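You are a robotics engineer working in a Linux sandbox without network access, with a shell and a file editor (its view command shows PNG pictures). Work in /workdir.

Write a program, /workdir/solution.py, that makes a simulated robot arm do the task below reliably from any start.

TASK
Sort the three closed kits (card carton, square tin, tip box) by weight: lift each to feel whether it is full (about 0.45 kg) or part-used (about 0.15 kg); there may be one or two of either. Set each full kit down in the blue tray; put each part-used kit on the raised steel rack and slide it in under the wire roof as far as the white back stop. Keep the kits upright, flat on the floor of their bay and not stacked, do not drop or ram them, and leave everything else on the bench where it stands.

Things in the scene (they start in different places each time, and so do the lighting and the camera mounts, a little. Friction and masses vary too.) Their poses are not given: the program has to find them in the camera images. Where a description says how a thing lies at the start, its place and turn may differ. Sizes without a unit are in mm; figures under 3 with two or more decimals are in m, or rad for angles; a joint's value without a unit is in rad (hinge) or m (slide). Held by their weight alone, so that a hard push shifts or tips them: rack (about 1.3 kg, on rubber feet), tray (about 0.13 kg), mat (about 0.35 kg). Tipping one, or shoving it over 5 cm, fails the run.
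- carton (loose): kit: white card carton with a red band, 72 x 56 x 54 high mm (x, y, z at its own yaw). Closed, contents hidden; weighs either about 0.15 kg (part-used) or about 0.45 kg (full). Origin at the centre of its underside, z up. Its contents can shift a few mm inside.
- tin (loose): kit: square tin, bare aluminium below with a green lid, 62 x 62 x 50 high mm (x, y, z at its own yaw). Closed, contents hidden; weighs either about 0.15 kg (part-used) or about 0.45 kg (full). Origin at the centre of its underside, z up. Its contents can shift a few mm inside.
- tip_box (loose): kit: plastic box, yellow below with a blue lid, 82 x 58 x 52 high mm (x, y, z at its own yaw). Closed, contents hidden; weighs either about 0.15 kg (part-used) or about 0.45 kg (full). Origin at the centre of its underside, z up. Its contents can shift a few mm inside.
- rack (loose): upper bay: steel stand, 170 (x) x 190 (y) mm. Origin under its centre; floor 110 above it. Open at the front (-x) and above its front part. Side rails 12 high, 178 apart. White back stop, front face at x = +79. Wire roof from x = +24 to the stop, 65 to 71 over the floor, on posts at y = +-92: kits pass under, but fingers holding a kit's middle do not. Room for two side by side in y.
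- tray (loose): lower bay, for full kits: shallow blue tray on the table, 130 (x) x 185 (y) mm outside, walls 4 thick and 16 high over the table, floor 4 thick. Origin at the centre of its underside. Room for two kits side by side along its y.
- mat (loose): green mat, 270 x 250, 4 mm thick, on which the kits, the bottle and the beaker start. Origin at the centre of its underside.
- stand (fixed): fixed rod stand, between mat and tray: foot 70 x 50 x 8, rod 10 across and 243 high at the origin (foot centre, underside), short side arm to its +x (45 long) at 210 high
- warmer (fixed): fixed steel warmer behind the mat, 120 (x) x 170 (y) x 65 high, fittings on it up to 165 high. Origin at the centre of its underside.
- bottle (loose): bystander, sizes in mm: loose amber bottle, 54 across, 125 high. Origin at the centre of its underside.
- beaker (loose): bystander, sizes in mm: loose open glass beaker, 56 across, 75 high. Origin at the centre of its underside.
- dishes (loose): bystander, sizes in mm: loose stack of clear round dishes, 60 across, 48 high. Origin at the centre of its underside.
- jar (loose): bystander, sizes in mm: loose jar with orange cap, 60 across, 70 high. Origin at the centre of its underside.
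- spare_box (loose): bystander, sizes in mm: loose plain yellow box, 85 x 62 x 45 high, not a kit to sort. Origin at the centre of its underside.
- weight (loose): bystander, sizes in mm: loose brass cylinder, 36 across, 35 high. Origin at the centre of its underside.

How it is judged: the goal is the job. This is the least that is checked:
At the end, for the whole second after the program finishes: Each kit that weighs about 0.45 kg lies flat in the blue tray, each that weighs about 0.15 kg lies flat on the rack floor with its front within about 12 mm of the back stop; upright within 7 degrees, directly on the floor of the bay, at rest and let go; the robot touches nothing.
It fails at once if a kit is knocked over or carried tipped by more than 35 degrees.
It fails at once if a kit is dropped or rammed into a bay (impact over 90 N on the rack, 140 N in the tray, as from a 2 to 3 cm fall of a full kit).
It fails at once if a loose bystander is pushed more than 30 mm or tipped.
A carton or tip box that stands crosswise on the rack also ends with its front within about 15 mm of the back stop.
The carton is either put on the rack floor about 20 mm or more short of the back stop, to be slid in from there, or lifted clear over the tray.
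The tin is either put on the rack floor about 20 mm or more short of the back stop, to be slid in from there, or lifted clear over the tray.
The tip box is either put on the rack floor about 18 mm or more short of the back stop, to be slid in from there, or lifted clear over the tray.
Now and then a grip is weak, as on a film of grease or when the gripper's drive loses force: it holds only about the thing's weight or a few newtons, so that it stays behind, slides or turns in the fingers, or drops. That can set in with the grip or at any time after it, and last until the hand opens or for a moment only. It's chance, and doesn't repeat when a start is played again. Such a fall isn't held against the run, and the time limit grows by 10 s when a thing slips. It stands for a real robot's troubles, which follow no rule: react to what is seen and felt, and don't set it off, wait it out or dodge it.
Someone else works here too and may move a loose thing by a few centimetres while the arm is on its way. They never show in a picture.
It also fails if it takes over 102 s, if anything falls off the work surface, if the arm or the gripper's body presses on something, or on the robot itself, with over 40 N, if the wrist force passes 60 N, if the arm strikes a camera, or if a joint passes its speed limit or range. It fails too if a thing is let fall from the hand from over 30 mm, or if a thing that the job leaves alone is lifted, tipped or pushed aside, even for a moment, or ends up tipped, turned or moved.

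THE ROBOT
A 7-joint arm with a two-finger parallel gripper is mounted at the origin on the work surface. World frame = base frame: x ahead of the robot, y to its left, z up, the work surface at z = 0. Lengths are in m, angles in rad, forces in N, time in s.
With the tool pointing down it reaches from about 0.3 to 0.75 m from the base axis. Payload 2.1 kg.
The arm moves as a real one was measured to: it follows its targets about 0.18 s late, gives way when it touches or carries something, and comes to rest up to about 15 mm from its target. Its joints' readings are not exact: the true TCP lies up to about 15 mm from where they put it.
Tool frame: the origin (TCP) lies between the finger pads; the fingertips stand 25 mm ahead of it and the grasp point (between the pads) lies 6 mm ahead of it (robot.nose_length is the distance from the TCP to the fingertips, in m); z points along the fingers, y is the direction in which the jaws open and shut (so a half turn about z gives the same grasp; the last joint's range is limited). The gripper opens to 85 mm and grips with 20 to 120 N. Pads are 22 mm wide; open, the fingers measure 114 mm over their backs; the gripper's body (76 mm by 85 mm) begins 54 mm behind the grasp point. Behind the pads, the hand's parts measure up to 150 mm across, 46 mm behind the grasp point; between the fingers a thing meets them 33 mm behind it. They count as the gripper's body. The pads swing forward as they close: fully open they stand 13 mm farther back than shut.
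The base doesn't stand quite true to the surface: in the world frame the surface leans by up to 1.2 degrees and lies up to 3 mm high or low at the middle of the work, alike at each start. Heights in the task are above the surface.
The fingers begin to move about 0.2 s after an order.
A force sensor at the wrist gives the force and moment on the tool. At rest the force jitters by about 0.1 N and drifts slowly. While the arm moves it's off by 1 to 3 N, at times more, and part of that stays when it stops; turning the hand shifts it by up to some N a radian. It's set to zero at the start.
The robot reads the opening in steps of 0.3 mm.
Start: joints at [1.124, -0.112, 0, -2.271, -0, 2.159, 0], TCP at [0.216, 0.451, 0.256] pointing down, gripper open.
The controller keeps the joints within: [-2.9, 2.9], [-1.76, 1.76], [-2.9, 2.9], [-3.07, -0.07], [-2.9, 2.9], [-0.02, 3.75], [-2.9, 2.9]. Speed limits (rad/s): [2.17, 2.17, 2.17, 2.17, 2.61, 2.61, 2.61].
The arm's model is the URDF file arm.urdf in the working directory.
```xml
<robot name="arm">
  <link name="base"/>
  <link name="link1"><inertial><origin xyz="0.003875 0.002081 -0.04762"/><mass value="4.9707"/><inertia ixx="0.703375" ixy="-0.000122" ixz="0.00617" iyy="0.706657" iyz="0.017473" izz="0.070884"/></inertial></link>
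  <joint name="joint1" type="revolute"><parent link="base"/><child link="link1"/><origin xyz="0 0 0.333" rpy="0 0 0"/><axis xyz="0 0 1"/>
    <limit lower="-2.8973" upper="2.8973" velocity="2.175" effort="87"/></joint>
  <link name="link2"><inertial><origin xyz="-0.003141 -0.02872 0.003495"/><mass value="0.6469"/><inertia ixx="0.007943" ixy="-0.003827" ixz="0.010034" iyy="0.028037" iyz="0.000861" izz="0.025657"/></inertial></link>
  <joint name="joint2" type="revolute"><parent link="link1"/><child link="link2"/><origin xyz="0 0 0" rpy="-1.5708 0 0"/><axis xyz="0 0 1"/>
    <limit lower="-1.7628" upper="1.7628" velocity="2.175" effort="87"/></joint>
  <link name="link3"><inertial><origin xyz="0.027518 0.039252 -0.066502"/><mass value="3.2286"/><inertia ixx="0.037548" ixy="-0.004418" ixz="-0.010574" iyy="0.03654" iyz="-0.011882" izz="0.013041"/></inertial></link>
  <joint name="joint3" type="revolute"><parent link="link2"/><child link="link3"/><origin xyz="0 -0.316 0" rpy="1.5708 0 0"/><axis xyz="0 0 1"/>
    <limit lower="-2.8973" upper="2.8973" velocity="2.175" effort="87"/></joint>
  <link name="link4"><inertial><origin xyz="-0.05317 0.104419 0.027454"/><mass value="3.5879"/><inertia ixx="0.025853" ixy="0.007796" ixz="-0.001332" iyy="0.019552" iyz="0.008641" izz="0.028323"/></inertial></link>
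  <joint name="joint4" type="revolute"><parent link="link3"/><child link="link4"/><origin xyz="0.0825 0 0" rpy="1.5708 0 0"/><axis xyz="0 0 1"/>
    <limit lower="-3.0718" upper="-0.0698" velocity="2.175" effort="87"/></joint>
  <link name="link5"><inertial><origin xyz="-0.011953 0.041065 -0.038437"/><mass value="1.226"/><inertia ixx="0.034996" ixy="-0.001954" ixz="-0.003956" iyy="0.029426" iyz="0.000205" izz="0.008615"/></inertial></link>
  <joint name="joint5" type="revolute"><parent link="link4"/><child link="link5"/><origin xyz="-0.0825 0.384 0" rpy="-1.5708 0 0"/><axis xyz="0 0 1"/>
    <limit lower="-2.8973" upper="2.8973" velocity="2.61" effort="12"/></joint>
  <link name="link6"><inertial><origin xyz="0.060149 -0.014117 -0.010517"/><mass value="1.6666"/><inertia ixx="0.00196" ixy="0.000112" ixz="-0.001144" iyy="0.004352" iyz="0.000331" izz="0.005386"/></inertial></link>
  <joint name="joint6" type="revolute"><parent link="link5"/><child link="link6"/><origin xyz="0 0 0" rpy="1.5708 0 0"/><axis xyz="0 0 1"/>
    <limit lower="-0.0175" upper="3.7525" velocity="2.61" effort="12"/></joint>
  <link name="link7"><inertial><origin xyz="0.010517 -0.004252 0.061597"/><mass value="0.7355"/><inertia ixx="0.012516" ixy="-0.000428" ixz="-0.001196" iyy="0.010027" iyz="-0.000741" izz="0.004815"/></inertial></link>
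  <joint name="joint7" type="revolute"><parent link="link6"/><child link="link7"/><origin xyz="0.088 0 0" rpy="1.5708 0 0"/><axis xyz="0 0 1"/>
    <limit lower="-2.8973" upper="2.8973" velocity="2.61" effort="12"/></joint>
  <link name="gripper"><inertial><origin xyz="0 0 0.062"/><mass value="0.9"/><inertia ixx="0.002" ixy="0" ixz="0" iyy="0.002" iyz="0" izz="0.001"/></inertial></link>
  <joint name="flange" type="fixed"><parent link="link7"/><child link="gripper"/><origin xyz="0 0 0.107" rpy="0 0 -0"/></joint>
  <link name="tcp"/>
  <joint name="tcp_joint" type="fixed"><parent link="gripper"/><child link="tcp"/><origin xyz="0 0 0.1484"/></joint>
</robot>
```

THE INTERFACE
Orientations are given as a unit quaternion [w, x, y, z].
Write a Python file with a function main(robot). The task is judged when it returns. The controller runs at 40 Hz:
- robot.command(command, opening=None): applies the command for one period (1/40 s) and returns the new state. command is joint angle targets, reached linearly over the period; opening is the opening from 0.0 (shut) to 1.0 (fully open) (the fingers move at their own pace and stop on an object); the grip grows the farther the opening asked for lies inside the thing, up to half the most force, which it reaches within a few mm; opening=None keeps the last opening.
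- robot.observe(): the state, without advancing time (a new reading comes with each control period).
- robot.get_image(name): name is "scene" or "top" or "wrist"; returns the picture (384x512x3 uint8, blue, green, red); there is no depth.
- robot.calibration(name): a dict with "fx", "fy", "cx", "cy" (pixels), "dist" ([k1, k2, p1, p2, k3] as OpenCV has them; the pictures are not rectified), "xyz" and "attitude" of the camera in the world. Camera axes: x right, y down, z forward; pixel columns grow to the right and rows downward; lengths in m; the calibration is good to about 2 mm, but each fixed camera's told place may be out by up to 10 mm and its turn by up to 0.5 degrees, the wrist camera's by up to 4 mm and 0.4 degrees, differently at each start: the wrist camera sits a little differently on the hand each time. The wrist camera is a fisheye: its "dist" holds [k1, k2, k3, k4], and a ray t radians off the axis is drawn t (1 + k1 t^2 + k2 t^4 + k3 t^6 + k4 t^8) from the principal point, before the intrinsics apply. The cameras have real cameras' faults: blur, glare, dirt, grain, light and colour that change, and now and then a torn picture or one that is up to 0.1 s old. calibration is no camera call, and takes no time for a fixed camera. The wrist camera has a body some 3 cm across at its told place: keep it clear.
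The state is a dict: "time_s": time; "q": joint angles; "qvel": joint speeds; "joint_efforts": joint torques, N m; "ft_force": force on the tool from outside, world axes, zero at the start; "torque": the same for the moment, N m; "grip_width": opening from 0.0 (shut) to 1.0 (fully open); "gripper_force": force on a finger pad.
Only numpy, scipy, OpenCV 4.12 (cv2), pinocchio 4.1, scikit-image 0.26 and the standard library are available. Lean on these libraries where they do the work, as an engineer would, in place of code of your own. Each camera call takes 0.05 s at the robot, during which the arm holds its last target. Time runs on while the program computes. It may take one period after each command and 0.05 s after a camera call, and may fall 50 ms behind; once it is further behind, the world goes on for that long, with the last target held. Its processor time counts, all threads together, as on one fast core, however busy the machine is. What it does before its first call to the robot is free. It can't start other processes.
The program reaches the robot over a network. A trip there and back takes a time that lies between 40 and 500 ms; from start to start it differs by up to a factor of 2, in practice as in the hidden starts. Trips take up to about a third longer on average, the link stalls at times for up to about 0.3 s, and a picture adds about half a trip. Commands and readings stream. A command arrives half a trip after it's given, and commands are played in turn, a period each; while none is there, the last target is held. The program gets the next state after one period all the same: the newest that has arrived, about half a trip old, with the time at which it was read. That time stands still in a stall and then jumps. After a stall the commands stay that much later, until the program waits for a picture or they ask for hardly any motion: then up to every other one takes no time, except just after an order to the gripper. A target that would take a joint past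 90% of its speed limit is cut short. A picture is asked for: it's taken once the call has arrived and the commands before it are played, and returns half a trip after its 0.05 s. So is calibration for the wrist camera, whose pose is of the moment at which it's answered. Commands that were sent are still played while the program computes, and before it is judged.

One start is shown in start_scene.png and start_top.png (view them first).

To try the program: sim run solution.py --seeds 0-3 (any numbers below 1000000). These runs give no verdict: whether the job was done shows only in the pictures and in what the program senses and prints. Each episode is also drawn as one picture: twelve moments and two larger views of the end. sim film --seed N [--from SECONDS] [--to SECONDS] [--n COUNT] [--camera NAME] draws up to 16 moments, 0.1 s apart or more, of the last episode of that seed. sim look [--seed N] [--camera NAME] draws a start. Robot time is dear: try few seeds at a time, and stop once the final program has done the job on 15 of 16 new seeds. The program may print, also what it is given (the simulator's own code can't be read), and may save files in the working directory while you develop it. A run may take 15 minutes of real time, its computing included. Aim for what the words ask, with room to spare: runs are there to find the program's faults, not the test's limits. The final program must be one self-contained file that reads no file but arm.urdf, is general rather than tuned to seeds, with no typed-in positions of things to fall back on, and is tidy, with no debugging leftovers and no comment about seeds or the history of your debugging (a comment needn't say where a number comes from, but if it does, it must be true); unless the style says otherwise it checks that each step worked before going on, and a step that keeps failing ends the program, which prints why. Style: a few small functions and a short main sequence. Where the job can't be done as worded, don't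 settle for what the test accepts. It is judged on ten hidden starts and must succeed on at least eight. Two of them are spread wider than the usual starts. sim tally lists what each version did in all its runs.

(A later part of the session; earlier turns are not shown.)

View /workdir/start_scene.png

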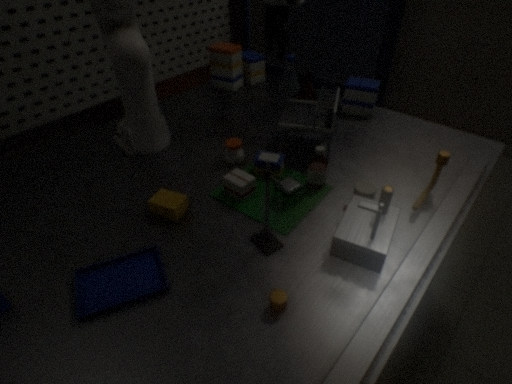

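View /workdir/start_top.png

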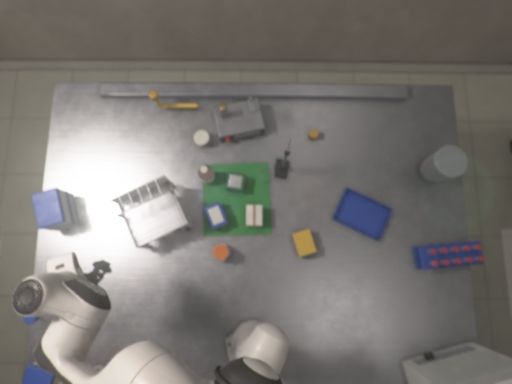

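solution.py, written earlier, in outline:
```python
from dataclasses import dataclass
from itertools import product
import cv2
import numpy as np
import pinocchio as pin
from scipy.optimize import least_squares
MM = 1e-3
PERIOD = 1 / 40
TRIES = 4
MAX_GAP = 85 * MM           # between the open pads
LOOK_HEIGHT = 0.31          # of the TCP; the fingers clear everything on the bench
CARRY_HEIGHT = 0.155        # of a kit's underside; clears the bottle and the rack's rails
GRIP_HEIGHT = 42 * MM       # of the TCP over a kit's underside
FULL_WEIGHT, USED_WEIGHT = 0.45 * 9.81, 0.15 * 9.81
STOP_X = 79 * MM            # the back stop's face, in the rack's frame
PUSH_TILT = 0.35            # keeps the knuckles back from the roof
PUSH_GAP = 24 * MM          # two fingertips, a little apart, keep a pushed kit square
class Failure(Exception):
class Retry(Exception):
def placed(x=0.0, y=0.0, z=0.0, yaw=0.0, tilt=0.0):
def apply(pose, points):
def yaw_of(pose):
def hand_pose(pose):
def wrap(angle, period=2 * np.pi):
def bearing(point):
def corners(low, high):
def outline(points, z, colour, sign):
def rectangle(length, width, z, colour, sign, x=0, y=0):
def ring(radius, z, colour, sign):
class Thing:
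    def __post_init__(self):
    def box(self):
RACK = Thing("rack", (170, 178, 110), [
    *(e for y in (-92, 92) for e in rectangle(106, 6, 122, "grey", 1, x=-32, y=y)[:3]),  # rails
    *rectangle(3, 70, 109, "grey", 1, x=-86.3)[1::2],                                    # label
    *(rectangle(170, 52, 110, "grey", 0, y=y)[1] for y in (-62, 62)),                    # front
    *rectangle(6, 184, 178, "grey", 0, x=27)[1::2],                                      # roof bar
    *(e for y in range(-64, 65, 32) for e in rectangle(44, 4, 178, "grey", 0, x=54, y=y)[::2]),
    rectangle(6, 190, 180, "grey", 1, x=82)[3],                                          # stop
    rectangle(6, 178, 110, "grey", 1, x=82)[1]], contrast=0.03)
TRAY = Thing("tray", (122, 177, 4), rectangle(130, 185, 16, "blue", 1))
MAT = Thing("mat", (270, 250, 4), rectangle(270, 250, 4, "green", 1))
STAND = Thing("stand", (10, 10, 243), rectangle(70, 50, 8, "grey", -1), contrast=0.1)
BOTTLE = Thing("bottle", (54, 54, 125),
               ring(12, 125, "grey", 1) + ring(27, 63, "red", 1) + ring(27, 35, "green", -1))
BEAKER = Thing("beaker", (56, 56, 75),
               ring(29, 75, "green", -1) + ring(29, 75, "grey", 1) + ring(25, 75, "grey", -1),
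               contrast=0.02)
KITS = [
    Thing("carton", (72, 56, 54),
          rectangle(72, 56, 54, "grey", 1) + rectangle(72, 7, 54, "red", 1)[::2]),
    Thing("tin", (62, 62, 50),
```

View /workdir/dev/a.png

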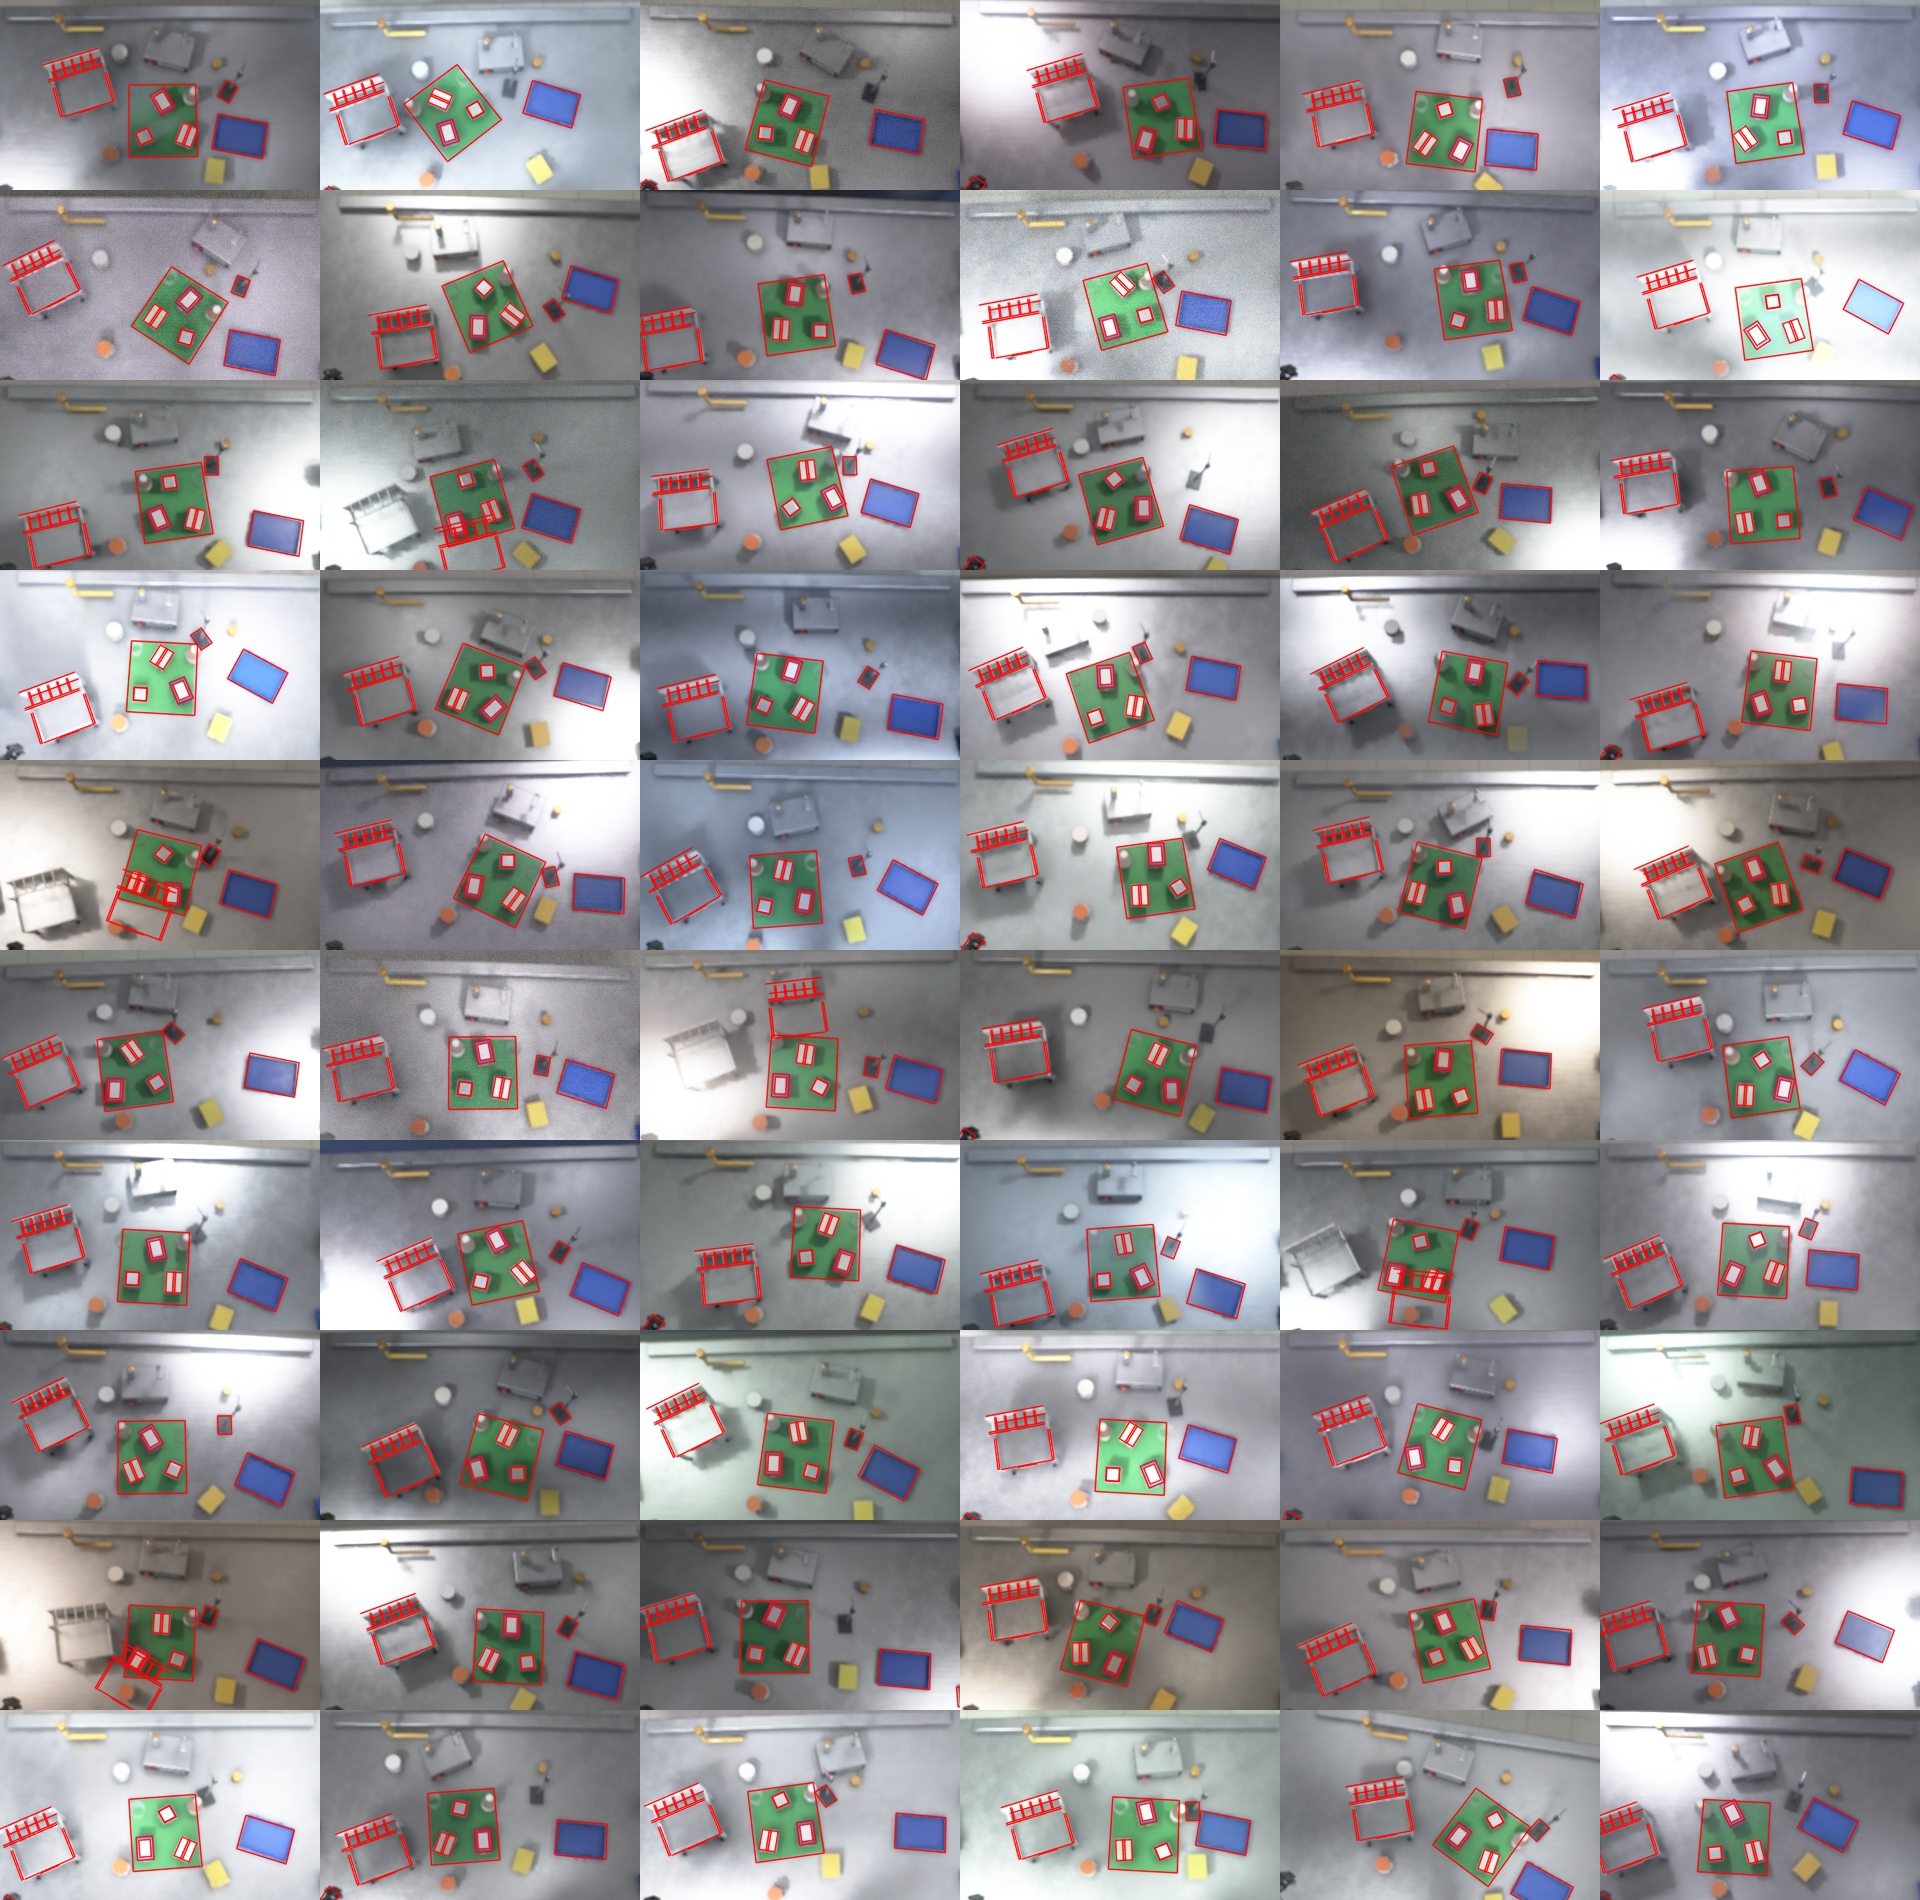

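```bash
cd /workdir; cat > dev/t6.py <<'E'
import pickle,glob,time,sys,os
sys.path.insert(0,'.')
from solution import *
log,shots=pickle.load(open(sorted(glob.glob('dev/probe_*.pkl'))[0],'rb'))
E=RACK.edges
uns=[(a,b,c,0) for a,b,c,s in E]
sil=[*(e for y in (-92,92) for e in rectangle(170,6,122,'grey',0,y=y)[::2]), rectangle(170,178,110,'grey',0)[1], rectangle(6,190,180,'grey',0,x=82)[3], rectangle(6,178,110,'grey',0,x=82)[1], *rectangle(6,184,178,'grey',0,x=27)[1::2]]
V={'sig':(E,.03),'uns':(uns,.03),'uns6':(uns,.08),'sil':(sil,.04),'both':(E+sil,.04),'sig1':(E,.015)}
res=[]
for i in [1,3,5,7,9,11]+list(range(15,69)):
    im=cv2.imread(f'pics/look_{i}.png'); v=View(im,shots[0][2],camera_pose(shots[0][2]))
    MAT.pose=search(v,MAT,placed(x=.5),.6,np.pi/4,.008,clear_of([],0))[1];TRAY.pose=search(v,TRAY,placed(x=.5),.6,np.pi/2,.008,clear_of([],0))[1]
    v.hide(MAT.pose,MAT.box()); row=[]
    for n,(e,c) in V.items():
        t=Thing('r',(1,1,1),e,c); al=clear_of([MAT,TRAY],.2)
        s,t.pose=search(v,t,placed(x=.5),.6,.8,.005,al); s2=search(v,t,placed(x=.5),.6,.8,.005,lambda p:al(p)&clear_of([t],.08)(p))[0]
        row.append((s,s2,*t.pose.translation[:2],yaw_of(t.pose)))
    row=np.array(row); med=np.median(row[:,2:4],0); err=np.linalg.norm(row[:,2:4]-med,axis=1); res.append(np.c_[row[:,0]/row[:,1],err])
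    if err.max()>.02: print(i,med.round(2),(row[:,0]/row[:,1]).round(2),err.round(2))
res=np.array(res); print(list(V)); print(np.sort(res[:,:,0],0)[:8].round(2),(res[:,:,1]>.03).sum(0))
E
OMP_NUM_THREADS=1 python dev/t6.py
```

```text
20 [0.54 0.28] [1.19 1.07 1.06 1.08 1.55 1.19] [0.01 0.36 0.   0.   0.   0.01]
22 [0.43 0.34] [1.01 1.61 1.68 1.48 1.36 1.04] [0.29 0.01 0.01 0.02 0.02 0.48]
30 [0.51 0.37] [1.83 1.65 1.68 1.01 1.62 1.87] [0.   0.   0.   0.13 0.   0.  ]
33 [0.42 0.4 ] [1.07 1.94 1.83 1.68 1.79 1.01] [0.25 0.01 0.01 0.02 0.02 0.25]
35 [0.48 0.39] [1.71 1.11 1.01 1.54 2.   1.74] [0.   0.   0.29 0.01 0.01 0.  ]
41 [0.56 0.33] [1.06 1.78 1.67 1.53 1.13 1.09] [0.17 0.02 0.02 0.01 0.02 0.17]
49 [0.5  0.39] [1.02 1.46 1.43 1.35 1.33 1.09] [0.   0.01 0.   0.01 0.   0.53]
56 [0.52 0.4 ] [1.05 1.7  1.67 1.45 1.41 1.02] [0.35 0.01 0.01 0.01 0.01 0.35]
['sig', 'uns', 'uns6', 'sil', 'both', 'sig1']
[[1.01 1.07 1.01 1.01 1.13 1.01]
 [1.02 1.11 1.06 1.05 1.33 1.02]
 [1.05 1.12 1.06 1.07 1.33 1.04]
 [1.06 1.22 1.15 1.08 1.34 1.09]
 [1.07 1.25 1.22 1.1  1.35 1.09]
 [1.07 1.27 1.23 1.13 1.36 1.12]
 [1.12 1.28 1.24 1.15 1.4  1.19]
 [1.17 1.3  1.34 1.16 1.41 1.19]] [4 1 1 1 0 5]
```

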